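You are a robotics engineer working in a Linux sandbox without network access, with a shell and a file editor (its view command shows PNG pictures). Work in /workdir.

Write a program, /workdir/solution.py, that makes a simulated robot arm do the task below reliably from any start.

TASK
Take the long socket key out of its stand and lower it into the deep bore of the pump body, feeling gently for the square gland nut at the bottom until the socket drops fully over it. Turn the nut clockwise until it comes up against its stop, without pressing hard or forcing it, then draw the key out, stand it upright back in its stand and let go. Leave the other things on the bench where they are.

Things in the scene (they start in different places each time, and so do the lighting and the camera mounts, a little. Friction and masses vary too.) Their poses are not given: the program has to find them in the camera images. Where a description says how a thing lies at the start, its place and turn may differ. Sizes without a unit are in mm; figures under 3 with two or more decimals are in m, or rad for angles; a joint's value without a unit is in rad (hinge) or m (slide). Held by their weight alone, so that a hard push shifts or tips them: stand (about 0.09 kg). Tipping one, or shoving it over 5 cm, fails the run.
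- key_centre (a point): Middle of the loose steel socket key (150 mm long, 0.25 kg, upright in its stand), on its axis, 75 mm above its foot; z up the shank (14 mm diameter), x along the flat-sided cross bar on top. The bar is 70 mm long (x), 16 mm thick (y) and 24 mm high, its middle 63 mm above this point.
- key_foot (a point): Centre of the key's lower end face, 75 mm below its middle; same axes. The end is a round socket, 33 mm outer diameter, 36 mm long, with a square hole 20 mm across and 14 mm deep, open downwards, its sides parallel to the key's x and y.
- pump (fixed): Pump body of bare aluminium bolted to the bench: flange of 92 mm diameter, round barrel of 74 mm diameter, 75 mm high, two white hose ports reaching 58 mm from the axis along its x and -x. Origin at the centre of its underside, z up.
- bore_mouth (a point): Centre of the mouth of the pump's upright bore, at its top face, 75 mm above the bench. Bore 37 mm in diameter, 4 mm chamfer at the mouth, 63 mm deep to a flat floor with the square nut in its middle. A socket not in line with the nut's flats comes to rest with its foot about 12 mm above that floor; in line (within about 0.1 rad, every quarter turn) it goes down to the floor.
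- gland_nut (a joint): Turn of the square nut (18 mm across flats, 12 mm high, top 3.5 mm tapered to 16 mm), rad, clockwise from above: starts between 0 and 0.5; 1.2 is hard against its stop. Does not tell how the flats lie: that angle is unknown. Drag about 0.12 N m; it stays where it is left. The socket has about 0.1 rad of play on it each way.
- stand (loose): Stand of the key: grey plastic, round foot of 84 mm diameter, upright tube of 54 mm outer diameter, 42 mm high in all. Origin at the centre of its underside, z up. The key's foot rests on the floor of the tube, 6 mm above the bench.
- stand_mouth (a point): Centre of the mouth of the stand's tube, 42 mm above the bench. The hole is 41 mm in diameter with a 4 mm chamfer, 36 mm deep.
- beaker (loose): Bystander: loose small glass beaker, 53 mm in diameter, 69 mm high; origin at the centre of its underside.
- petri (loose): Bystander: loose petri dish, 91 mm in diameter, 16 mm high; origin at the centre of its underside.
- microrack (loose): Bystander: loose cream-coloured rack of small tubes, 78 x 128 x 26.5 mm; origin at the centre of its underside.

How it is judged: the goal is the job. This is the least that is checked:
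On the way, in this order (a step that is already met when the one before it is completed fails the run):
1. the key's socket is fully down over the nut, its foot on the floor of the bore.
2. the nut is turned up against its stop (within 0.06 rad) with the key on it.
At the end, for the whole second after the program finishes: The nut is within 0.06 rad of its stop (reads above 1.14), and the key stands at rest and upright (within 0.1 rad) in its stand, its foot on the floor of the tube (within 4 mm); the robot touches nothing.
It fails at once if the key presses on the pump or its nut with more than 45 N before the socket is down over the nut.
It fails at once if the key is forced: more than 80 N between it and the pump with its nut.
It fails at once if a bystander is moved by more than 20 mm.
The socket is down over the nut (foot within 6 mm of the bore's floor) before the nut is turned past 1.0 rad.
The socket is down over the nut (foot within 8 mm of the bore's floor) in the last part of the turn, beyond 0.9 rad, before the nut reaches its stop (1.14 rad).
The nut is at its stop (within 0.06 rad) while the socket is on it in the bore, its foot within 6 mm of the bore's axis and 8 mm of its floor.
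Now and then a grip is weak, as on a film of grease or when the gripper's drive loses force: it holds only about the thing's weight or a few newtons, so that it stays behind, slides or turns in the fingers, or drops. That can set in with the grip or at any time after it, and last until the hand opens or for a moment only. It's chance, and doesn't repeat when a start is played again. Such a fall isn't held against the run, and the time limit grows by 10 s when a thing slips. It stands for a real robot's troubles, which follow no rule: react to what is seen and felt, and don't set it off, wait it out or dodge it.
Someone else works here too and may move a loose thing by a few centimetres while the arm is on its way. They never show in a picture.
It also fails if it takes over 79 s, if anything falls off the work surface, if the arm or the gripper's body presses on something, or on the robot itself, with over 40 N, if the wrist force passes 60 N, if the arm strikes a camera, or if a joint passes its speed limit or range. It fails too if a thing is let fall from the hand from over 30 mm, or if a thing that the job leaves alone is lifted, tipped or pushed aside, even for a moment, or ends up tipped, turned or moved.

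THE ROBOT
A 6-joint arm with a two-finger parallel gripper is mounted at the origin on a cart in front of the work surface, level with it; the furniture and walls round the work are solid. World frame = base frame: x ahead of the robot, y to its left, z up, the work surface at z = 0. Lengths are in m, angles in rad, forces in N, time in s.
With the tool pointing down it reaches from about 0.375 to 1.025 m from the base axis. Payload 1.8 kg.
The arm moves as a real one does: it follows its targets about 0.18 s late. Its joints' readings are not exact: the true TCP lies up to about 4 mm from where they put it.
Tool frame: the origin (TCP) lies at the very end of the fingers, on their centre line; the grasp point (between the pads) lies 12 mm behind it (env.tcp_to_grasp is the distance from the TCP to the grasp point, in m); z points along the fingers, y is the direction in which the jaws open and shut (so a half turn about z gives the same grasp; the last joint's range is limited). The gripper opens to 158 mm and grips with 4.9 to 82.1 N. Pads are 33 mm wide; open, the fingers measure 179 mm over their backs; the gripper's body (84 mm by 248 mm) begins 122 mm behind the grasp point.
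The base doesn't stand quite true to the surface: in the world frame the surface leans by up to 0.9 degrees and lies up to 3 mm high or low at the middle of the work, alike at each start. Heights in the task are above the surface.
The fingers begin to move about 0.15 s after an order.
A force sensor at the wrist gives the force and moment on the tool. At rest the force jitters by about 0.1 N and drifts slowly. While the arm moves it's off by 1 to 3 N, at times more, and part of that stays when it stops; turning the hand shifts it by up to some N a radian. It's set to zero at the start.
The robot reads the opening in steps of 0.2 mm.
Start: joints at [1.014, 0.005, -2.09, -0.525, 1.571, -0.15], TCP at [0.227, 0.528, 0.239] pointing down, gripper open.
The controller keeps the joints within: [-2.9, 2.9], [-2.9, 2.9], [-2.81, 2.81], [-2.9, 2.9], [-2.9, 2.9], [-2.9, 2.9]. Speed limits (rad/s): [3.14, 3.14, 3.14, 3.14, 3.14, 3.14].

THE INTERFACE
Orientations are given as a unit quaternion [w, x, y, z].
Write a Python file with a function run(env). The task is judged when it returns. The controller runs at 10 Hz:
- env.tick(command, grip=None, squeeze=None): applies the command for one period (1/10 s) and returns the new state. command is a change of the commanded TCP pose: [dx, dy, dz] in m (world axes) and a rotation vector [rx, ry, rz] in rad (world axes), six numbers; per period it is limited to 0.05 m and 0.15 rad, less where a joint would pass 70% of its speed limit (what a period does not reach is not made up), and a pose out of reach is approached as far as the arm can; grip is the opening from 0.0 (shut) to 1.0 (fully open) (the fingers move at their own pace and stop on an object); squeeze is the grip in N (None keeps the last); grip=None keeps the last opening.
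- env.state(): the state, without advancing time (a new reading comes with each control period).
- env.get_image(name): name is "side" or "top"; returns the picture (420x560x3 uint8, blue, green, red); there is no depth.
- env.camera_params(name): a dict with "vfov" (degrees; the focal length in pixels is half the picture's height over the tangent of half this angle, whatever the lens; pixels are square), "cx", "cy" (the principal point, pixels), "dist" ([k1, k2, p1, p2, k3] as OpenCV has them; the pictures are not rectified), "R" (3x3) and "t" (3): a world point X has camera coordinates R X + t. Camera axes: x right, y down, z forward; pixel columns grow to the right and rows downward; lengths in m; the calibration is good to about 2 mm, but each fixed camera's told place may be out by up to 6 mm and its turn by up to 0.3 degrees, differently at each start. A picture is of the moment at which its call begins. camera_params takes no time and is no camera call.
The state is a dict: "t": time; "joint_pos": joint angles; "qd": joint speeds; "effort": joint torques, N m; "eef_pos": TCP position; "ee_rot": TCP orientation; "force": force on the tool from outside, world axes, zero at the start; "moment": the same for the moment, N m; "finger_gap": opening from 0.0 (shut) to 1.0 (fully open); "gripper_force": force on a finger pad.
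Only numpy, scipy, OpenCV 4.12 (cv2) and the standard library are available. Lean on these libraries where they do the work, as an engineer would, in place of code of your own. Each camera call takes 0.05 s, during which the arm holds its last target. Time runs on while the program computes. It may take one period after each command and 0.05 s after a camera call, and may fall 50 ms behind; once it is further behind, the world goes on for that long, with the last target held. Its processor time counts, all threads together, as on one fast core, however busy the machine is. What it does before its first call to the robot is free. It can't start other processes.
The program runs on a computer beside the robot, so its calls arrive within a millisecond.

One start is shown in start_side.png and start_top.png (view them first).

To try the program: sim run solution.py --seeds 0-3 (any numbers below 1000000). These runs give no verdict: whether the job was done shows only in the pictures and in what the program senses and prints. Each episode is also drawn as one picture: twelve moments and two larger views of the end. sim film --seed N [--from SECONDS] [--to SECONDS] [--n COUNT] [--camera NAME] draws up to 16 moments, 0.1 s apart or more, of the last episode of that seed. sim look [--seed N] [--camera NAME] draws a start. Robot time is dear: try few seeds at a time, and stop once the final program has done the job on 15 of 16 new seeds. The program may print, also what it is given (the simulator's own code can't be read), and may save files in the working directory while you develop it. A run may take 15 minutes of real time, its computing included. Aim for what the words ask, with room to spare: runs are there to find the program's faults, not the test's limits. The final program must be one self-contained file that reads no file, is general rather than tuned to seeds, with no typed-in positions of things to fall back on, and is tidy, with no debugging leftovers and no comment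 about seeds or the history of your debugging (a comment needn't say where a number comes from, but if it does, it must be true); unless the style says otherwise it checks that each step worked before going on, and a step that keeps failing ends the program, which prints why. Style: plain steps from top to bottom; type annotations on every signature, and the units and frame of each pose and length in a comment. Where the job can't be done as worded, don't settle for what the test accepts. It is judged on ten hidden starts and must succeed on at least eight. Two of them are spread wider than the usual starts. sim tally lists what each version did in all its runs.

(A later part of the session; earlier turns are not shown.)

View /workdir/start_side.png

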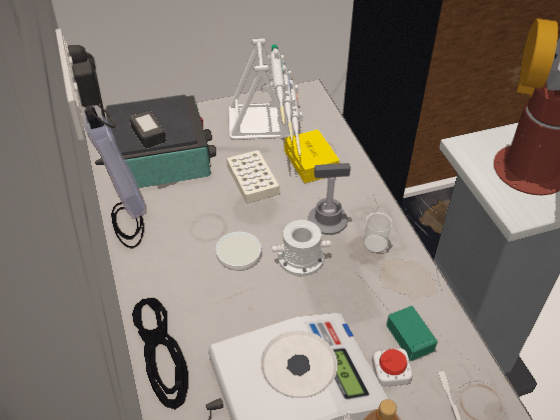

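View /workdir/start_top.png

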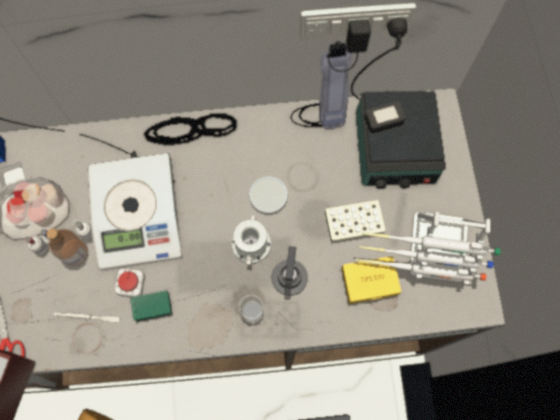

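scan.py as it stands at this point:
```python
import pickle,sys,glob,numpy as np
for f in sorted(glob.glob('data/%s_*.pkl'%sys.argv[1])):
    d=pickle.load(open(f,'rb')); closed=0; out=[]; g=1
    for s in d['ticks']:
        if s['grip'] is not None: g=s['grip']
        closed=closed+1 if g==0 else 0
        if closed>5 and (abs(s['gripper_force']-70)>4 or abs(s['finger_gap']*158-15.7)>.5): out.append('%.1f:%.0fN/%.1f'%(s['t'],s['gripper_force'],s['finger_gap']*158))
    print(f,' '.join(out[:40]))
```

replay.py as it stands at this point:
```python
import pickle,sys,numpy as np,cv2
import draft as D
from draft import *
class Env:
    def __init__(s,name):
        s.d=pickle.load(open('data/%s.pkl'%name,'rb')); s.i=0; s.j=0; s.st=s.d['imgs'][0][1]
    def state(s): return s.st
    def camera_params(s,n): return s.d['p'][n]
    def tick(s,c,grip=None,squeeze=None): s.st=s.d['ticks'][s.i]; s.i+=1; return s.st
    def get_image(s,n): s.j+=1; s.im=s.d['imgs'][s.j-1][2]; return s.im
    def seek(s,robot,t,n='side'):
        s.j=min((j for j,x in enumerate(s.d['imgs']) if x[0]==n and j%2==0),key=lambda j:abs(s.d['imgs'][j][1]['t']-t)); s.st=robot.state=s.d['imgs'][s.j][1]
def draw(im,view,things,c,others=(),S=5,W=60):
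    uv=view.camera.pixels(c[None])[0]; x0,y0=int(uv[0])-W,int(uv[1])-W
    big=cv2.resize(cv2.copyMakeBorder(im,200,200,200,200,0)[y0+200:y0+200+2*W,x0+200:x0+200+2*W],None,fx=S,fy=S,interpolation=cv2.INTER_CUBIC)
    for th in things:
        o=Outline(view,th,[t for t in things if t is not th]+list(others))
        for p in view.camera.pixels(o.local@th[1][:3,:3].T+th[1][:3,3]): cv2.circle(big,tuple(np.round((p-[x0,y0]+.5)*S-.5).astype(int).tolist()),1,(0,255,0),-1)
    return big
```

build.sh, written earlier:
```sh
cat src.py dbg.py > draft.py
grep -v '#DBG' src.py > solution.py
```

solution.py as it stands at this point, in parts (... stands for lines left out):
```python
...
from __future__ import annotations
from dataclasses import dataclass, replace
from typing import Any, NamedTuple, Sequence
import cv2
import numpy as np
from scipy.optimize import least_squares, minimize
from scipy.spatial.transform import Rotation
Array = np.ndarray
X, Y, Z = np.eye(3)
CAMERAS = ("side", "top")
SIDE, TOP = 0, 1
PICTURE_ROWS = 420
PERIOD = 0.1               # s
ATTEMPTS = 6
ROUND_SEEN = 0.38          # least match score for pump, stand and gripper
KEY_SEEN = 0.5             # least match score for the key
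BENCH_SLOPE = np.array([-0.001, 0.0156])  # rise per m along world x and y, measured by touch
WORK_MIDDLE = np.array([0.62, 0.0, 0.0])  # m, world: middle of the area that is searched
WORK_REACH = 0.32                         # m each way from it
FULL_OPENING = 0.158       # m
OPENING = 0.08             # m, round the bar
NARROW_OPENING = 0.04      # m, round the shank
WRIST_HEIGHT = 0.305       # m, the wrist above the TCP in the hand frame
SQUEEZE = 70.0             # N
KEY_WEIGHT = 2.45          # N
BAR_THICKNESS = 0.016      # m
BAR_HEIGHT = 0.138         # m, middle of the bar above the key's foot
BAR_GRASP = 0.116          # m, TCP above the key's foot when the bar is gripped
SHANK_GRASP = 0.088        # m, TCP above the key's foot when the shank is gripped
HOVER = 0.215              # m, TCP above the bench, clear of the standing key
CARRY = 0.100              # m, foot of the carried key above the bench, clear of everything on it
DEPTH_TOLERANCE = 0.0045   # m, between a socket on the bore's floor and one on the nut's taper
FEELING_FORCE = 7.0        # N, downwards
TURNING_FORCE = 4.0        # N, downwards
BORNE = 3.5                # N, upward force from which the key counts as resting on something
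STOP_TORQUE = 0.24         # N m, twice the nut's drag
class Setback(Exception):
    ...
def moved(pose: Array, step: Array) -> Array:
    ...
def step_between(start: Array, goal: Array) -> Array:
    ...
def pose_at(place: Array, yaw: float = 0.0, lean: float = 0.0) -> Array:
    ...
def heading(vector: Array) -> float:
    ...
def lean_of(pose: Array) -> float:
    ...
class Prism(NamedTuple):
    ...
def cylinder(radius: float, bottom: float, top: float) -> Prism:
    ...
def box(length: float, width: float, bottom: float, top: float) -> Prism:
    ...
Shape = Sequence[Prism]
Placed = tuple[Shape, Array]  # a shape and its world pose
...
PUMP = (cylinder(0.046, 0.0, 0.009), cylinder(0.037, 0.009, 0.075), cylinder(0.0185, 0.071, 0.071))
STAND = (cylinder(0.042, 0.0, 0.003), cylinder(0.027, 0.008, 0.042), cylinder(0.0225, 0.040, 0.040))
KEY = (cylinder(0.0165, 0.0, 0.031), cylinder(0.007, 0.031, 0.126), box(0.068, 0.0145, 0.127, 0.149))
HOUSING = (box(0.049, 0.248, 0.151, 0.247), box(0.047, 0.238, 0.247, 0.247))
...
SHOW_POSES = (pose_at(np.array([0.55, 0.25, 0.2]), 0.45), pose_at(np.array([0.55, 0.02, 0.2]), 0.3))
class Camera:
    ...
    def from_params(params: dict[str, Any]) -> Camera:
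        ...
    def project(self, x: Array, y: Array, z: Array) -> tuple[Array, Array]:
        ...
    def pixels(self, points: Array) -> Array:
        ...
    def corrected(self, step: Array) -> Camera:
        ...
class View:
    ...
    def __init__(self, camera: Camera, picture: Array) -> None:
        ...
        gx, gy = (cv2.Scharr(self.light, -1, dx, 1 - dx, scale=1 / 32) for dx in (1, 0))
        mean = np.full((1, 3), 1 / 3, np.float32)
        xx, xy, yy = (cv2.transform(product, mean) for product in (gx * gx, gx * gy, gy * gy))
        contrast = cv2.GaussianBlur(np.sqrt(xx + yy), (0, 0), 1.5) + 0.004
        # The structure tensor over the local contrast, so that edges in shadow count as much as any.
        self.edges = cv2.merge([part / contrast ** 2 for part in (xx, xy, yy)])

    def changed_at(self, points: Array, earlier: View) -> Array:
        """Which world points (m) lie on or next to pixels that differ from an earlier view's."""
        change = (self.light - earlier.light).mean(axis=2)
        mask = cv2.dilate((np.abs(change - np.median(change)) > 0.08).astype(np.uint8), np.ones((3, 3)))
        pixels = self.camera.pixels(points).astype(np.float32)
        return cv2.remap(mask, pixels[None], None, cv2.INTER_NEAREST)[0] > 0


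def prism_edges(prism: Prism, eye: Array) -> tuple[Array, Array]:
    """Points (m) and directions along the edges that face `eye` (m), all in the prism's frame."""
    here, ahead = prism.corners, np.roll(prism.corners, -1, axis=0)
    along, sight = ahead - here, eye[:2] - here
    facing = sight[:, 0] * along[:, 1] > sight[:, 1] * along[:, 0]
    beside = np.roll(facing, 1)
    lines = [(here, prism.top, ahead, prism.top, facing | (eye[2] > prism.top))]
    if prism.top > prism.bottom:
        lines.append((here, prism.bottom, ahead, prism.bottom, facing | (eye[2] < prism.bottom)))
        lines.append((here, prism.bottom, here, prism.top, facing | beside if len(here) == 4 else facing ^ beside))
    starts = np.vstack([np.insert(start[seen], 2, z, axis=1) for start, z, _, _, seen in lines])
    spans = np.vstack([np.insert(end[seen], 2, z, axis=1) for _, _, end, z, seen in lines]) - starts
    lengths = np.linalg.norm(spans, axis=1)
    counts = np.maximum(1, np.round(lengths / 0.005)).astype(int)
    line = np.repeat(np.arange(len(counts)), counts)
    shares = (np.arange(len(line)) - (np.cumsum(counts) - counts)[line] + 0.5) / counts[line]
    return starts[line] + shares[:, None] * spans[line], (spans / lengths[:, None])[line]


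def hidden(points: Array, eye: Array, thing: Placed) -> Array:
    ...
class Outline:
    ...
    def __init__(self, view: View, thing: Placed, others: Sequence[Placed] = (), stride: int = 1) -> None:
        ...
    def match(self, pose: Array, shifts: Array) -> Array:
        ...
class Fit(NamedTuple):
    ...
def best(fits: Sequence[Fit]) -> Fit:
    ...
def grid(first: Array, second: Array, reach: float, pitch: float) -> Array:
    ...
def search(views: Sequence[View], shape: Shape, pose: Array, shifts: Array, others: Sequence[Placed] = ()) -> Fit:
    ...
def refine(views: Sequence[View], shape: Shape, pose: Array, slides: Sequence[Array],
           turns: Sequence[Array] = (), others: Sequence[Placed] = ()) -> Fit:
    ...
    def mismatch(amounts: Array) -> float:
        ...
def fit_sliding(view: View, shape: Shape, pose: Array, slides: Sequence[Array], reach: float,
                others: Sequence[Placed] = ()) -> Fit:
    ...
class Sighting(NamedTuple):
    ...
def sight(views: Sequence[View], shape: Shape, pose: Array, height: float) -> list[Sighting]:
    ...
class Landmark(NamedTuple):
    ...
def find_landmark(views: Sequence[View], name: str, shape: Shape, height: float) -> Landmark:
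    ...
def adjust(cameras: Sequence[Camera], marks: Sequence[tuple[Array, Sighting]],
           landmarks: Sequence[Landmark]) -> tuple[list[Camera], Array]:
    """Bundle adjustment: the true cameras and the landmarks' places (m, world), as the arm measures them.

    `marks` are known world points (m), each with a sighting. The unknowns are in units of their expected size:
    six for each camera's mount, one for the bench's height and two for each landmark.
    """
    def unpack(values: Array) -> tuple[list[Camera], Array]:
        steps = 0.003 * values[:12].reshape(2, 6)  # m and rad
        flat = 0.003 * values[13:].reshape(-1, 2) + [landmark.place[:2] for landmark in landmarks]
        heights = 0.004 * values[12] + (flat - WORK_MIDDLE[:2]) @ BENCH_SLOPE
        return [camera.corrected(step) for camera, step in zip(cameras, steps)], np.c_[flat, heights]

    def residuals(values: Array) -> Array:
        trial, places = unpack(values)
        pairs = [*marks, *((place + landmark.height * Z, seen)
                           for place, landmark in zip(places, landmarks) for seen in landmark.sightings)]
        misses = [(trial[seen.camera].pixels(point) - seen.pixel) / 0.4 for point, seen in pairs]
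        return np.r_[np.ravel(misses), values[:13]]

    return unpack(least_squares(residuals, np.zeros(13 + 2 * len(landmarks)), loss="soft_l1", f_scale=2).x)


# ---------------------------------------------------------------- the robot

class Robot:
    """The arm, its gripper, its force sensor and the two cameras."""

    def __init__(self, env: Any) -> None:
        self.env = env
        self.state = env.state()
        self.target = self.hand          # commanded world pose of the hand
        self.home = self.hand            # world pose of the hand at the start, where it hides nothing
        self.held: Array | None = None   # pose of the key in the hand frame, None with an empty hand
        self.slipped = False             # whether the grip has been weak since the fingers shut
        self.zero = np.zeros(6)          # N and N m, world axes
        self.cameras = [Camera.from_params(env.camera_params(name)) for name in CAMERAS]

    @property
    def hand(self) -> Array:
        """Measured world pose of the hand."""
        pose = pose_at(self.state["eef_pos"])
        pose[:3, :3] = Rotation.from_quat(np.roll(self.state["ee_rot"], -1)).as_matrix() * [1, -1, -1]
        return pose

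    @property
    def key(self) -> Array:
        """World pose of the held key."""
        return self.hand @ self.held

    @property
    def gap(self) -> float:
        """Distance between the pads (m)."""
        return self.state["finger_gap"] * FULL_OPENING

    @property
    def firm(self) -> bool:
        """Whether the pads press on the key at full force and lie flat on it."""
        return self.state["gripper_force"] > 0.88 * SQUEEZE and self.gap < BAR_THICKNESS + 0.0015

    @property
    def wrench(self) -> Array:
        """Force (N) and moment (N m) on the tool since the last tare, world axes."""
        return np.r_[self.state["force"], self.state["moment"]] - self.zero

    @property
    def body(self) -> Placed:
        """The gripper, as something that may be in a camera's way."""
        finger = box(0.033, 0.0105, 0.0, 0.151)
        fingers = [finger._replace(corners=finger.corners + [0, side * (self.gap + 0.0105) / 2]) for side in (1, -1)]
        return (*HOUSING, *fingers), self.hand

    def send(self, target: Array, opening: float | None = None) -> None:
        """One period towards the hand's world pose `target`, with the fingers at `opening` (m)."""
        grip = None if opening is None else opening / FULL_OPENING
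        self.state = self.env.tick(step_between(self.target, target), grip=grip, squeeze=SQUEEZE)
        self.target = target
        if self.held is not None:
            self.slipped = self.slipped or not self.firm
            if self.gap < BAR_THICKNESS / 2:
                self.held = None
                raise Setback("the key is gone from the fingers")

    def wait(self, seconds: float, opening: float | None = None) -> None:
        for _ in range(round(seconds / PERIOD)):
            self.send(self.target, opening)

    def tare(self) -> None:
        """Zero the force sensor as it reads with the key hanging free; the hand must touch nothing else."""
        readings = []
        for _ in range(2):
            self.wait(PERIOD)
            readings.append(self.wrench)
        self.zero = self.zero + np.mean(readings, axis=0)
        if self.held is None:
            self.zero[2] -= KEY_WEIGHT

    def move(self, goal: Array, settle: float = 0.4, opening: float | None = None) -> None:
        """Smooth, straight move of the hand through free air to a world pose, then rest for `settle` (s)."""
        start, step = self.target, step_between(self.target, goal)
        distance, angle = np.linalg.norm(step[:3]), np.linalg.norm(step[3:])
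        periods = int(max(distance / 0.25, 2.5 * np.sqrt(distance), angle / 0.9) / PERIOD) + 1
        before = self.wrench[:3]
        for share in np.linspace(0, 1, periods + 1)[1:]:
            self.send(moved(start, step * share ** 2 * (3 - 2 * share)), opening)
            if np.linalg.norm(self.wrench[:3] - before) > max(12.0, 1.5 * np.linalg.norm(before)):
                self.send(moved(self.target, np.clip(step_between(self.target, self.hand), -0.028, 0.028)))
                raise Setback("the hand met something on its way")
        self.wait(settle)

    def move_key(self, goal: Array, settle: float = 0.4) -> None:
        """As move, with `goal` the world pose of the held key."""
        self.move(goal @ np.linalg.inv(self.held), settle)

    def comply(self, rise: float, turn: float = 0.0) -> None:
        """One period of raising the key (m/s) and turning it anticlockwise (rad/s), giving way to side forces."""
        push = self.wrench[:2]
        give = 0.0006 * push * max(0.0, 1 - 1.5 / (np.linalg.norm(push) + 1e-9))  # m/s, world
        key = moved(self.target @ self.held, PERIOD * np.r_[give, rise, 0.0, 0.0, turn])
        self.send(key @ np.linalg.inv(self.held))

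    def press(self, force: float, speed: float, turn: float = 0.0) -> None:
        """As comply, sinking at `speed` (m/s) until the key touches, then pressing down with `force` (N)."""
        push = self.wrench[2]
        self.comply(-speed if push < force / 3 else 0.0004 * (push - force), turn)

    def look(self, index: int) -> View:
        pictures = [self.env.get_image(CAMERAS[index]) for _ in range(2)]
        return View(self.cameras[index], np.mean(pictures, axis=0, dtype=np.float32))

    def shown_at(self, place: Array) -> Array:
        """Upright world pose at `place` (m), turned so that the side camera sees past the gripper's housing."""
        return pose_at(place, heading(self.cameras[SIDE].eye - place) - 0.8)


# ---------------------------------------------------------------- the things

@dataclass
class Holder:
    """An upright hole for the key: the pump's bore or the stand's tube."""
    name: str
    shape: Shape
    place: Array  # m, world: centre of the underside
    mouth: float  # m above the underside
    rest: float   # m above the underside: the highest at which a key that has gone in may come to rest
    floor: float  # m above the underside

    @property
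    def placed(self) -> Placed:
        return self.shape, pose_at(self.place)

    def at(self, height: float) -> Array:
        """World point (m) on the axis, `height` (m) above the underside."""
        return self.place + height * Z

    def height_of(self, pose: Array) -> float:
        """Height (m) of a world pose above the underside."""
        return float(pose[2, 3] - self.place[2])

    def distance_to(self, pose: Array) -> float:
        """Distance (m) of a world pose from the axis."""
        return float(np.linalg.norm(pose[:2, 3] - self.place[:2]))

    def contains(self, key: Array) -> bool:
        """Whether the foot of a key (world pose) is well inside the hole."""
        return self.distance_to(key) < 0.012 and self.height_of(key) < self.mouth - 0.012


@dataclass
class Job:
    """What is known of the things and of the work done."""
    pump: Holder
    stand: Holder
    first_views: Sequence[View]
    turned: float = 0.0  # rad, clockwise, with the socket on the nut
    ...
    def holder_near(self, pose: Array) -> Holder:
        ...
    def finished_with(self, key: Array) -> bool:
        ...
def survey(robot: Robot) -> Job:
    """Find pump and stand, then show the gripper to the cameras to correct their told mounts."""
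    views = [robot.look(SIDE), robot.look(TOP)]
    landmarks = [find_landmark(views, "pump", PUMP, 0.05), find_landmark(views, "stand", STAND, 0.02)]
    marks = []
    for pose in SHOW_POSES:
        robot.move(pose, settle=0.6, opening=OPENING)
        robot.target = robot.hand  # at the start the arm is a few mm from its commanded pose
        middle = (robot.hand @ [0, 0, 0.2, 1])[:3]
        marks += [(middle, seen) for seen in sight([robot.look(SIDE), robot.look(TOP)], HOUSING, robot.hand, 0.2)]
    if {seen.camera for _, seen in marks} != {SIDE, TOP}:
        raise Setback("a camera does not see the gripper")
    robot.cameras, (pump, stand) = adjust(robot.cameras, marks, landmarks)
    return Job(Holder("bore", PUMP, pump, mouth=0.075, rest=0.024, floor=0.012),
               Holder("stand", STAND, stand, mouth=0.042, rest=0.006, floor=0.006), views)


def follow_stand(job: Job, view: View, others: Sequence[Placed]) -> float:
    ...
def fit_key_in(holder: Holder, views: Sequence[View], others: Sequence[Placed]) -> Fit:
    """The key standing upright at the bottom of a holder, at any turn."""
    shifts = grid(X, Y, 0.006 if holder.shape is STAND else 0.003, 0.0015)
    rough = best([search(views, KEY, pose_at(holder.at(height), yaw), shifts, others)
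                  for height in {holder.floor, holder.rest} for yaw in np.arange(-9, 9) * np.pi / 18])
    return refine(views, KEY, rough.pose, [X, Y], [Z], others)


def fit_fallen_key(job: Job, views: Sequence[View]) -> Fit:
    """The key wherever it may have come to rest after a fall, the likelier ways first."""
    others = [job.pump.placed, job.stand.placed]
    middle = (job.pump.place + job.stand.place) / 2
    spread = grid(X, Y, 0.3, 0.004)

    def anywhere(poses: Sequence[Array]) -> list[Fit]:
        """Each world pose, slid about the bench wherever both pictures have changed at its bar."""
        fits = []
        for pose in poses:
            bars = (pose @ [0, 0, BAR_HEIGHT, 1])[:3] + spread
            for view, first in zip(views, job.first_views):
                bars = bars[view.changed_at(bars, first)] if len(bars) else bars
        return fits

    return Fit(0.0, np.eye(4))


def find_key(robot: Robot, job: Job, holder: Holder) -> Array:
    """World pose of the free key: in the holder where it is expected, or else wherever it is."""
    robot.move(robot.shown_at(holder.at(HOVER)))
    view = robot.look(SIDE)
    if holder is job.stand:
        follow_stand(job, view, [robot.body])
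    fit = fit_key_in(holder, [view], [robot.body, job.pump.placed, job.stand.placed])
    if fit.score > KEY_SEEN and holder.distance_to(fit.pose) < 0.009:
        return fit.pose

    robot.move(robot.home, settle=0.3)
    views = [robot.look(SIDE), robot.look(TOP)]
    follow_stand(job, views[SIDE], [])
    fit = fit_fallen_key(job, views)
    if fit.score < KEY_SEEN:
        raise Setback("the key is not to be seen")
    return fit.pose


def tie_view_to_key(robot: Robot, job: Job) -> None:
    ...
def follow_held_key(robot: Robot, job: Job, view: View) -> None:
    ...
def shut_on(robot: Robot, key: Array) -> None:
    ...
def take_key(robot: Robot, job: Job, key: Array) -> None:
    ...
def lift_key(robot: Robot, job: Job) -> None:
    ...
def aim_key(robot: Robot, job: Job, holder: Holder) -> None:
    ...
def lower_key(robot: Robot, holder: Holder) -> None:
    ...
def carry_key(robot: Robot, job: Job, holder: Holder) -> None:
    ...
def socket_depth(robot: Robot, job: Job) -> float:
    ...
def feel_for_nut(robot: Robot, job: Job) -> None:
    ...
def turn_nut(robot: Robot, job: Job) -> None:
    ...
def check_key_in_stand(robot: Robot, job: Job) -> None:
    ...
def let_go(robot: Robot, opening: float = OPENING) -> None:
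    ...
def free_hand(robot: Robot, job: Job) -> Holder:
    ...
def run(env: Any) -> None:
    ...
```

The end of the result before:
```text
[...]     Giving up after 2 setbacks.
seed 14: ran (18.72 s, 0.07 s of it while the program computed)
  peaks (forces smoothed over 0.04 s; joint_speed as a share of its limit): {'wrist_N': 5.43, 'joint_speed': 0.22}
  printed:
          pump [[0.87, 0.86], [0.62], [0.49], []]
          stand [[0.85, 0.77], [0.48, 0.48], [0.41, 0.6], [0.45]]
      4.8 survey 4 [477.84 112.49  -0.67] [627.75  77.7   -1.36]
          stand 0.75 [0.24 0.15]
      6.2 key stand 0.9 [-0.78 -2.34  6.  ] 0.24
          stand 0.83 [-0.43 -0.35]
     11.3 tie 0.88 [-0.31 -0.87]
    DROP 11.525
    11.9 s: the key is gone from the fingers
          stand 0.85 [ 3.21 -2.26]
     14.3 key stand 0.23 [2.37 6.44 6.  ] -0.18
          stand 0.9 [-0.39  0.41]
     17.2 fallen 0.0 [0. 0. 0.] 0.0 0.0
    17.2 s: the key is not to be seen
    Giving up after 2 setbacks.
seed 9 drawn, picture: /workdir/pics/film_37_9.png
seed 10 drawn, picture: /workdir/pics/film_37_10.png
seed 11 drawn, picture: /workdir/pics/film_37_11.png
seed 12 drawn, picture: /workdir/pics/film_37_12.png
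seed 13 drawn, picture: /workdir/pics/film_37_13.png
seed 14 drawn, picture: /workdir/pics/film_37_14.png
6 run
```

```bash
cd /workdir; python3 - <<'E'
import pickle,cv2,numpy as np
A=[];B=[]
for s in (9,10,11,12,14):
    d=pickle.load(open('data/d_%d.pkl'%s,'rb'))
    A.append(cv2.resize([x for x in d['imgs'] if x[0]=='side'][-1][2][150:360,220:440],None,fx=2,fy=2,interpolation=cv2.INTER_CUBIC))
    B.append(cv2.resize([x for x in d['imgs'] if x[0]=='top'][-1][2][150:360,150:370],None,fx=2,fy=2,interpolation=cv2.INTER_CUBIC))
cv2.imwrite('z.png',np.vstack([np.hstack(A),np.hstack(B)]))
E
python3 scan.py d; python3 scan.py c
```

View /workdir/z.png

```text
data/d_10.pkl 
data/d_11.pkl 
data/d_12.pkl 
data/d_13.pkl 9.6:12N/15.9 9.7:11N/15.9
data/d_14.pkl 
data/d_9.pkl 
data/c_4.pkl 
data/c_6.pkl 11.3:29N/15.9 11.4:27N/15.9 11.5:27N/15.9 11.6:27N/15.9 11.7:27N/15.9 11.8:27N/15.9 11.9:27N/15.9 12.0:27N/15.9 12.1:27N/15.9 12.2:27N/15.9 12.3:27N/15.9 12.4:27N/15.9 12.5:27N/15.9 12.6:27N/15.9 12.7:27N/15.9 12.8:27N/15.9 12.9:27N/15.9 13.0:27N/15.9 13.1:27N/15.9 13.3:27N/15.9 13.4:27N/15.9 13.5:27N/15.9 13.6:27N/15.9 13.7:27N/15.9 13.8:27N/15.9 13.9:27N/15.9 14.0:27N/15.9 14.1:27N/15.9 14.2:27N/15.9 14.3:27N/15.9 14.4:27N/15.9 14.5:27N/15.9 14.6:27N/15.9 14.7:27N/15.9 14.8:27N/15.9 14.9:27N/15.9 15.0:27N/15.9 15.1:27N/15.9 15.2:27N/15.9 15.3:27N/15.9
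```

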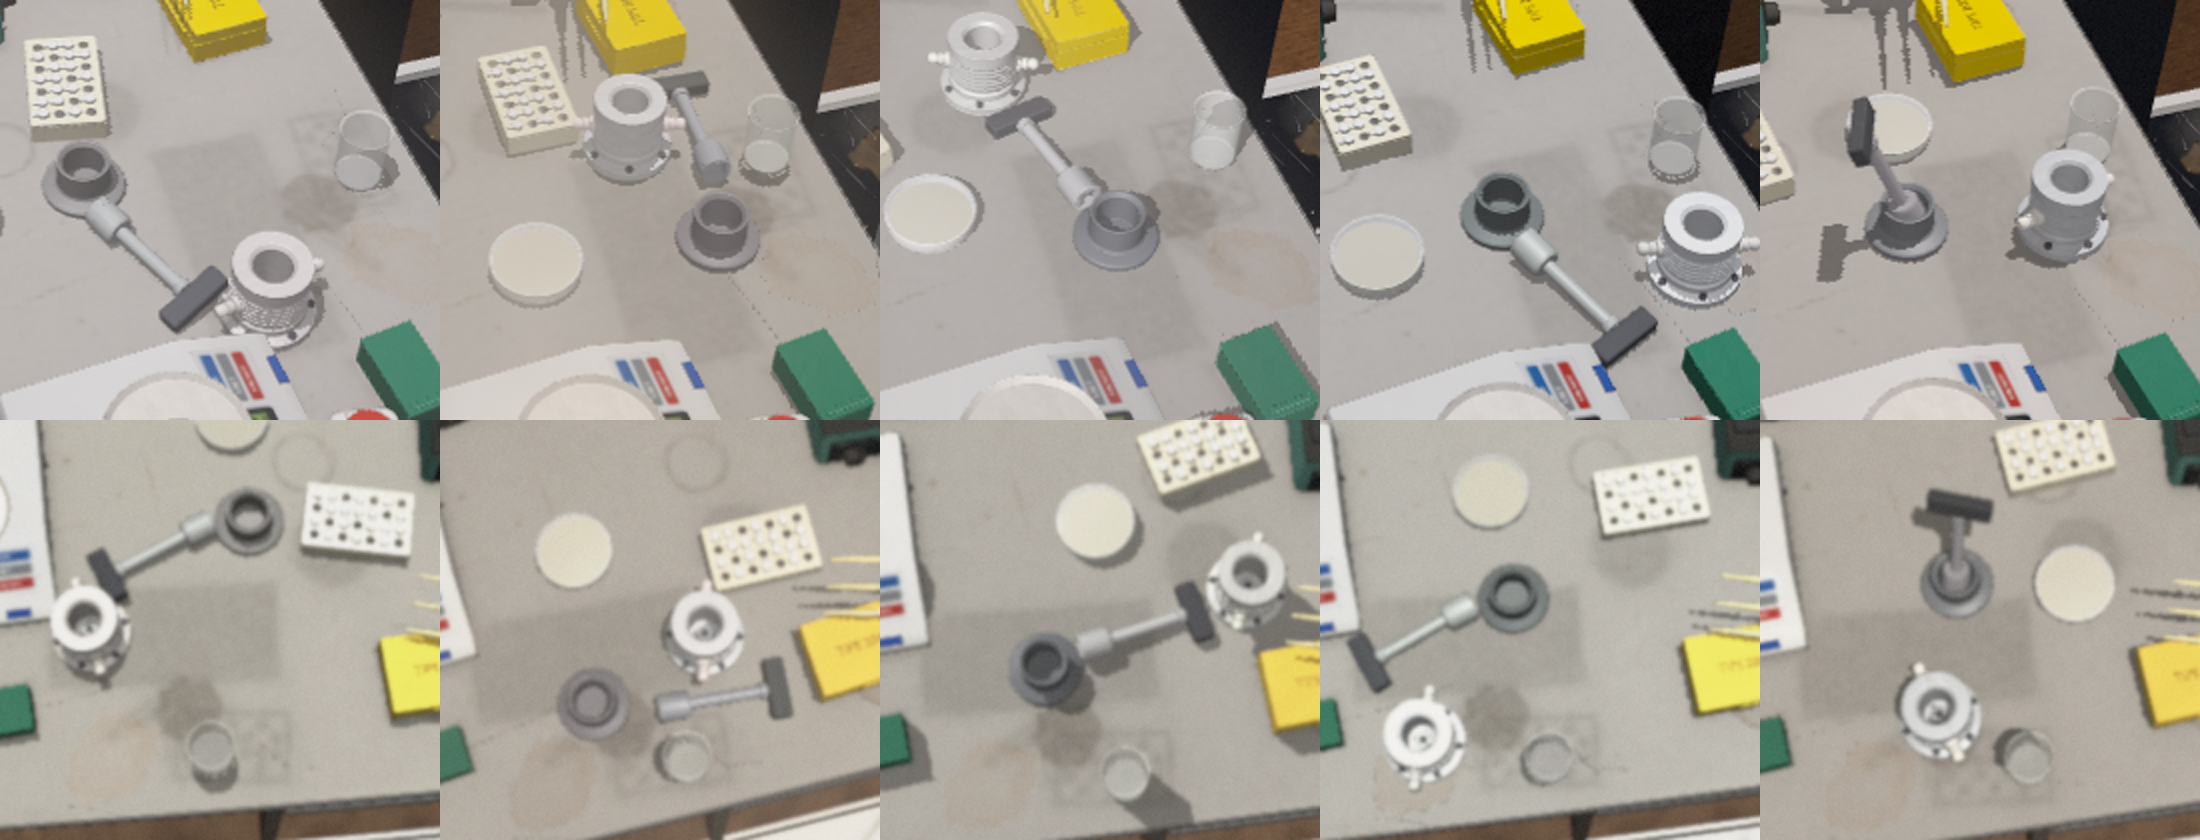

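```bash
cd /workdir; python3 - <<'E'
s=open('src.py').read()
def cut(a,b,new):
    global s
    i=s.index(a); j=s.index(b,i); s=s[:i]+new+s[j:]
def rep(a,b):
    global s
    assert s.count(a)==1,(a,s.count(a)); s=s.replace(a,b)
cut('    def changed_at','def prism_edges','''    def light_at(self, points: Array) -> Array:
        """Log brightness at world points (m, n x 3); the nearest border's for those out of the picture."""
        columns, rows = np.round(self.camera.pixels(points)).astype(int).T
        light = self.light.mean(axis=2)
        return light[np.clip(rows, 0, light.shape[0] - 1), np.clip(columns, 0, light.shape[1] - 1)]


''')
cut('def fit_fallen_key','def find_key','''def fit_fallen_key(job: Job, views: Sequence[View]) -> Fit:
    """The key at any slant, with its foot on the bench or in or on a holder, and its bar where both views are dark."""
    others = [job.pump.placed, job.stand.placed]
    bench = (job.pump.place + job.stand.place) / 2 + grid(X, Y, 0.26, 0.004)  # m, world
    bars = (bench + np.arange(0.008, 0.22, 0.004)[:, None, None] * Z).reshape(-1, 3)
    for view in views:
        bars = bars[view.light_at(bars) < np.median(view.light_at(bench)) - 0.2]

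    shanks = []
    for lean in np.linspace(0.0, 1.64, 19):  # rad; lying flat, the bar's end is the lower
        for yaw in np.linspace(0.0, 2 * np.pi, int(70 * np.sin(lean)) + 1, endpoint=False):
            pose = pose_at(np.zeros(3), yaw, lean)
            feet = bars - BAR_HEIGHT * pose[:3, 2]
            lowest = feet[:, 2] - 0.0165 * np.sin(lean) - bench[0, 2]  # m, the socket's edge above the bench
            borne = (lowest > -0.003) & (lowest < 0.008)
            for holder in (job.pump, job.stand):
                near = np.linalg.norm(feet[:, :2] - holder.place[:2], axis=1) < 0.025
                borne |= near & (lowest > 0.0) & (lowest < holder.mouth + 0.003)
            if borne.any():
                shanks.append(search(views, KEY[:2], pose, feet[borne]))

    fits = [Fit(0.0, np.eye(4))]
    for shank in sorted(shanks, key=lambda fit: -fit.score)[:4]:
        axis = shank.pose[:3, 2]
        along = np.outer(np.arange(-5, 6) * 0.002, axis)
        rolled = best([search(views, KEY, shank.pose @ pose_at(np.zeros(3), roll), along, others)
                       for roll in np.arange(-6, 6) * np.pi / 12])
        fits.append(refine(views, KEY, rolled.pose, [X, Y, Z], [X, Y, Z], others))
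    dbg(None, len(bars), len(shanks), [round(f.score, 2) for f in fits])  #DBG
    return best(fits)


''')
rep('''    fit = fit_fallen_key(job, views)
''','''    fit = best([fit_key_in(either, views, [job.pump.placed, job.stand.placed]) for either in (job.pump, job.stand)])
    if fit.score < KEY_SEEN:
        fit = fit_fallen_key(job, views)
''')
rep("    first_views: Sequence[View]\n","")
rep("floor=0.006), views)","floor=0.006))")
open('src.py','w').write(s)
E
sh build.sh; cat > t11.py <<'E'
from replay import *
import time
T=[];U=[]
for n in (9,10,11,12,14):
    e=Env('d_%d'%n); e.d['imgs']=e.d['imgs']; r=Robot(e); job=survey(r)
    e.seek(r,99,'side'); V=[r.look(0)]; a=e.im; V.append(r.look(1)); b=e.im
    follow_stand(job,V[0],[]); t=time.process_time()
    print([fit_key_in(h,V,[job.pump.placed,job.stand.placed]).score for h in (job.pump,job.stand)],time.process_time()-t)
    f=fit_fallen_key(job,V); print(n,f.score,f.pose[:3,3]*1e3,lean_of(f.pose),f.pose[2,:3],time.process_time()-t)
    c=(f.pose@[0,0,.07,1])[:3]
    T.append(draw(a,V[0],[(KEY,f.pose)],c,S=4,W=50)); U.append(draw(b,V[1],[(KEY,f.pose)],c,S=4,W=50))
cv2.imwrite('z.png',np.vstack([np.hstack(T),np.hstack(U)]))
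E
OMP_NUM_THREADS=1 python3 t11.py | grep -v '\[\['
```

View /workdir/z.png

```text
  4.9 survey 4 [556.8  214.51   0.7 ] [660.34  56.49  -1.87]
Traceback (most recent call last):
  File "/workdir/t11.py", line 6, in <module>
    e.seek(r,99,'side'); V=[r.look(0)]; a=e.im; V.append(r.look(1)); b=e.im
                                                         ~~~~~~^^^
  File "/workdir/draft.py", line 467, in look
    pictures = [self.env.get_image(CAMERAS[index]) for _ in range(2)]
                ~~~~~~~~~~~~~~~~~~^^^^^^^^^^^^^^^^
  File "/workdir/replay.py", line 10, in get_image
    def get_image(s,n): s.j+=1; s.im=s.d['imgs'][s.j-1][2]; return s.im
                                     ~~~~~~~~~~~^^^^^^^
IndexError: list index out of range
```

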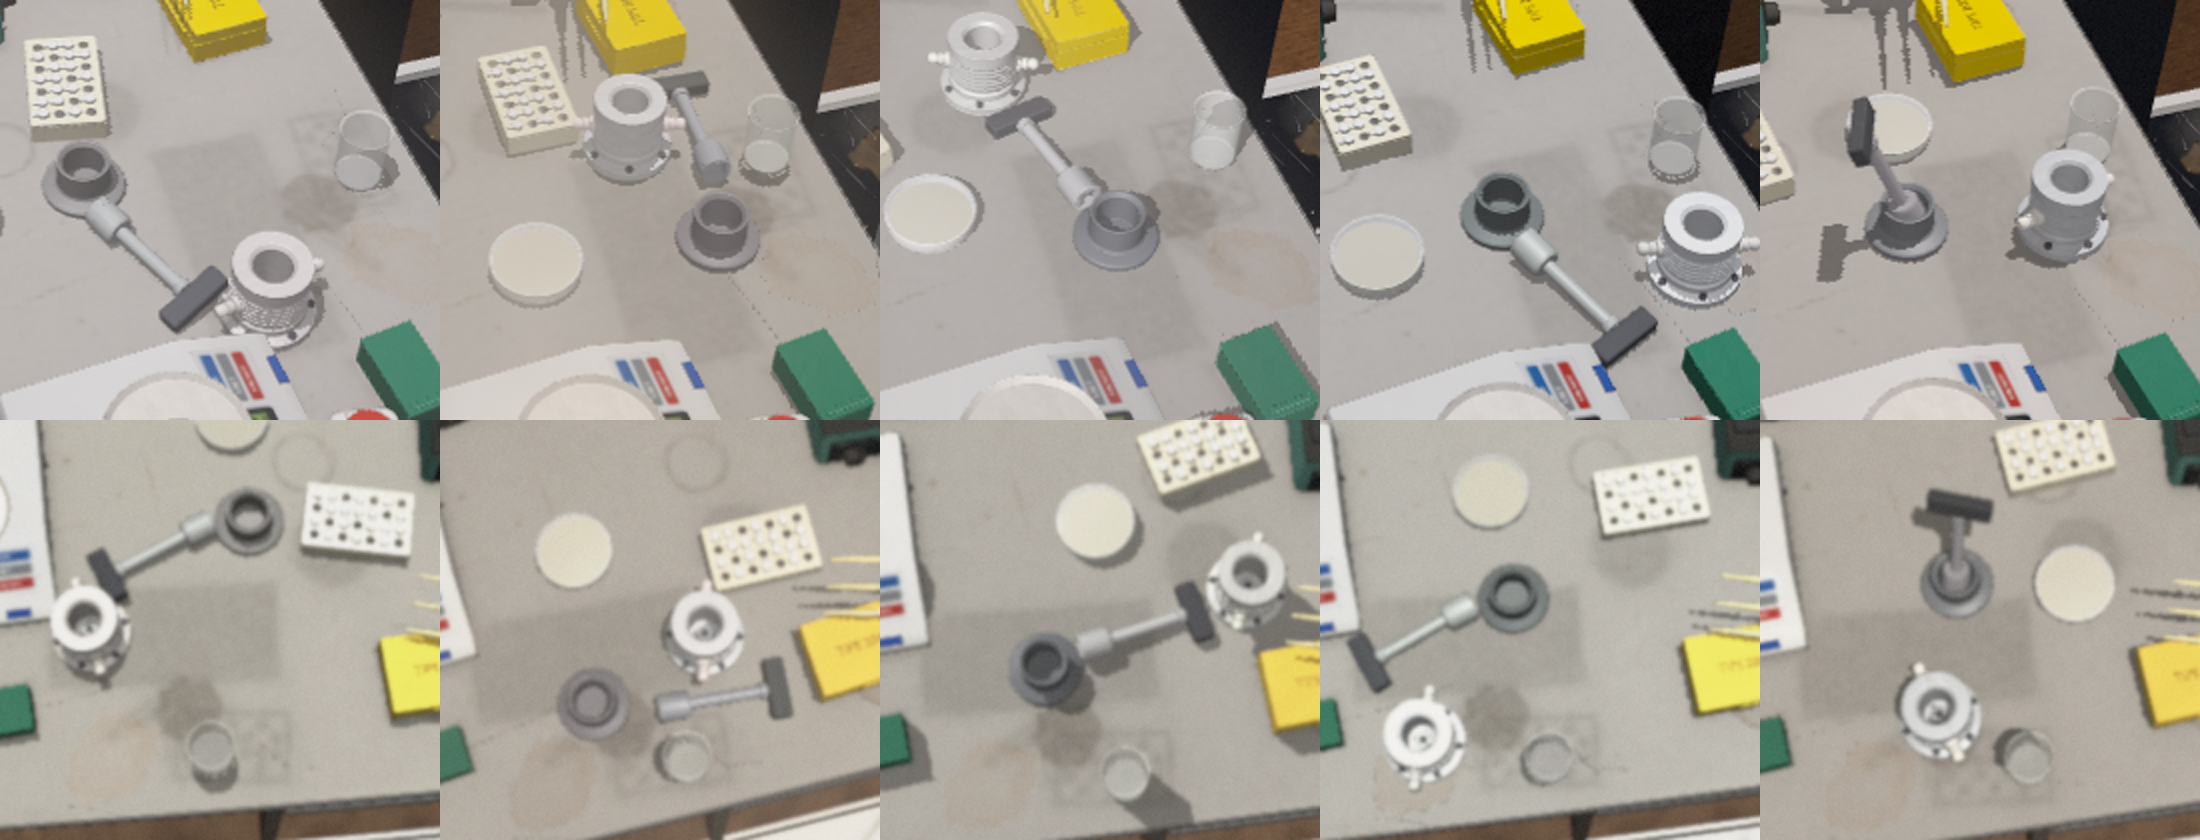

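```bash
cd /workdir; sed -i "s/e.d\['imgs'\]=e.d\['imgs'\]; /e.d['imgs'].pop(4); /; s/e.seek(r,99,'side')/e.j=len(e.d['imgs'])-4/" t11.py; OMP_NUM_THREADS=1 python3 t11.py | grep -v '\[\['
```

View /workdir/z.png

```text
  4.9 survey 4 [556.75 214.64   0.87] [660.32  56.61  -1.7 ]
      stand 0.86 [ 17.72 -32.45]
[0.14641907811164856, 0.18727347254753113] 0.4470557370000001
      44903 863 [0.0, 0.63, 0.65, 0.78, 0.68]
9 0.7836466431617737 [678.61  67.76  15.99] 1.5758867902176932 [-0.27 -0.96 -0.01] 18.690039631
  4.9 survey 4 [537.4   -5.6   -1.95] [498.78 111.65  -0.08]
      stand 1.07 [-7.44 26.63]
[0.10050291568040848, 0.2185206413269043] 0.4546519110000027
      69630 863 [0.0, 0.72, 0.53, 0.68, 0.39]
10 0.7170038223266602 [464.44  67.21  18.55] 1.6567608202558044 [ 0.01 -1.   -0.09] 26.963125505000004
  4.9 survey 4 [ 600.57 -113.05   -5.75] [534.61 153.71  -1.52]
      stand 0.87 [  1.62 -26.37]
[0.11294346302747726, 0.2010418176651001] 0.48034250399999934
      111133 863 [0.0, 0.79, 0.71, 0.64, 0.77]
11 0.7927082180976868 [551.19  85.9   18.01] 1.6662089768767097 [ 0.  -1.  -0.1] 42.429925542
  4.9 survey 4 [442.64 191.78   2.17] [557.5  107.35   0.73]
      stand 0.96 [ 39.77 -32.39]
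[0.17847426235675812, 0.1806844174861908] 0.5083302760000095
      81167 863 [0.0, 0.77, 0.78, 0.74, 0.69]
12 0.7758001685142517 [592.23 119.81  15.35] 1.5988150817173745 [-0.06 -1.   -0.03] 43.84668821000001
  4.8 survey 4 [477.84 112.49  -0.67] [627.75  77.7   -1.36]
      stand 0.9 [ 2.75 -2.05]
[0.10165423899888992, 0.27649176120758057] 0.7921284419999779
      82848 863 [0.0, 0.42, 0.37, 0.44, 0.41]
14 0.43736958503723145 [621.43  71.41  19.17] 0.43619032138297575 [-0.23  0.36  0.91] 50.19155146199998
```

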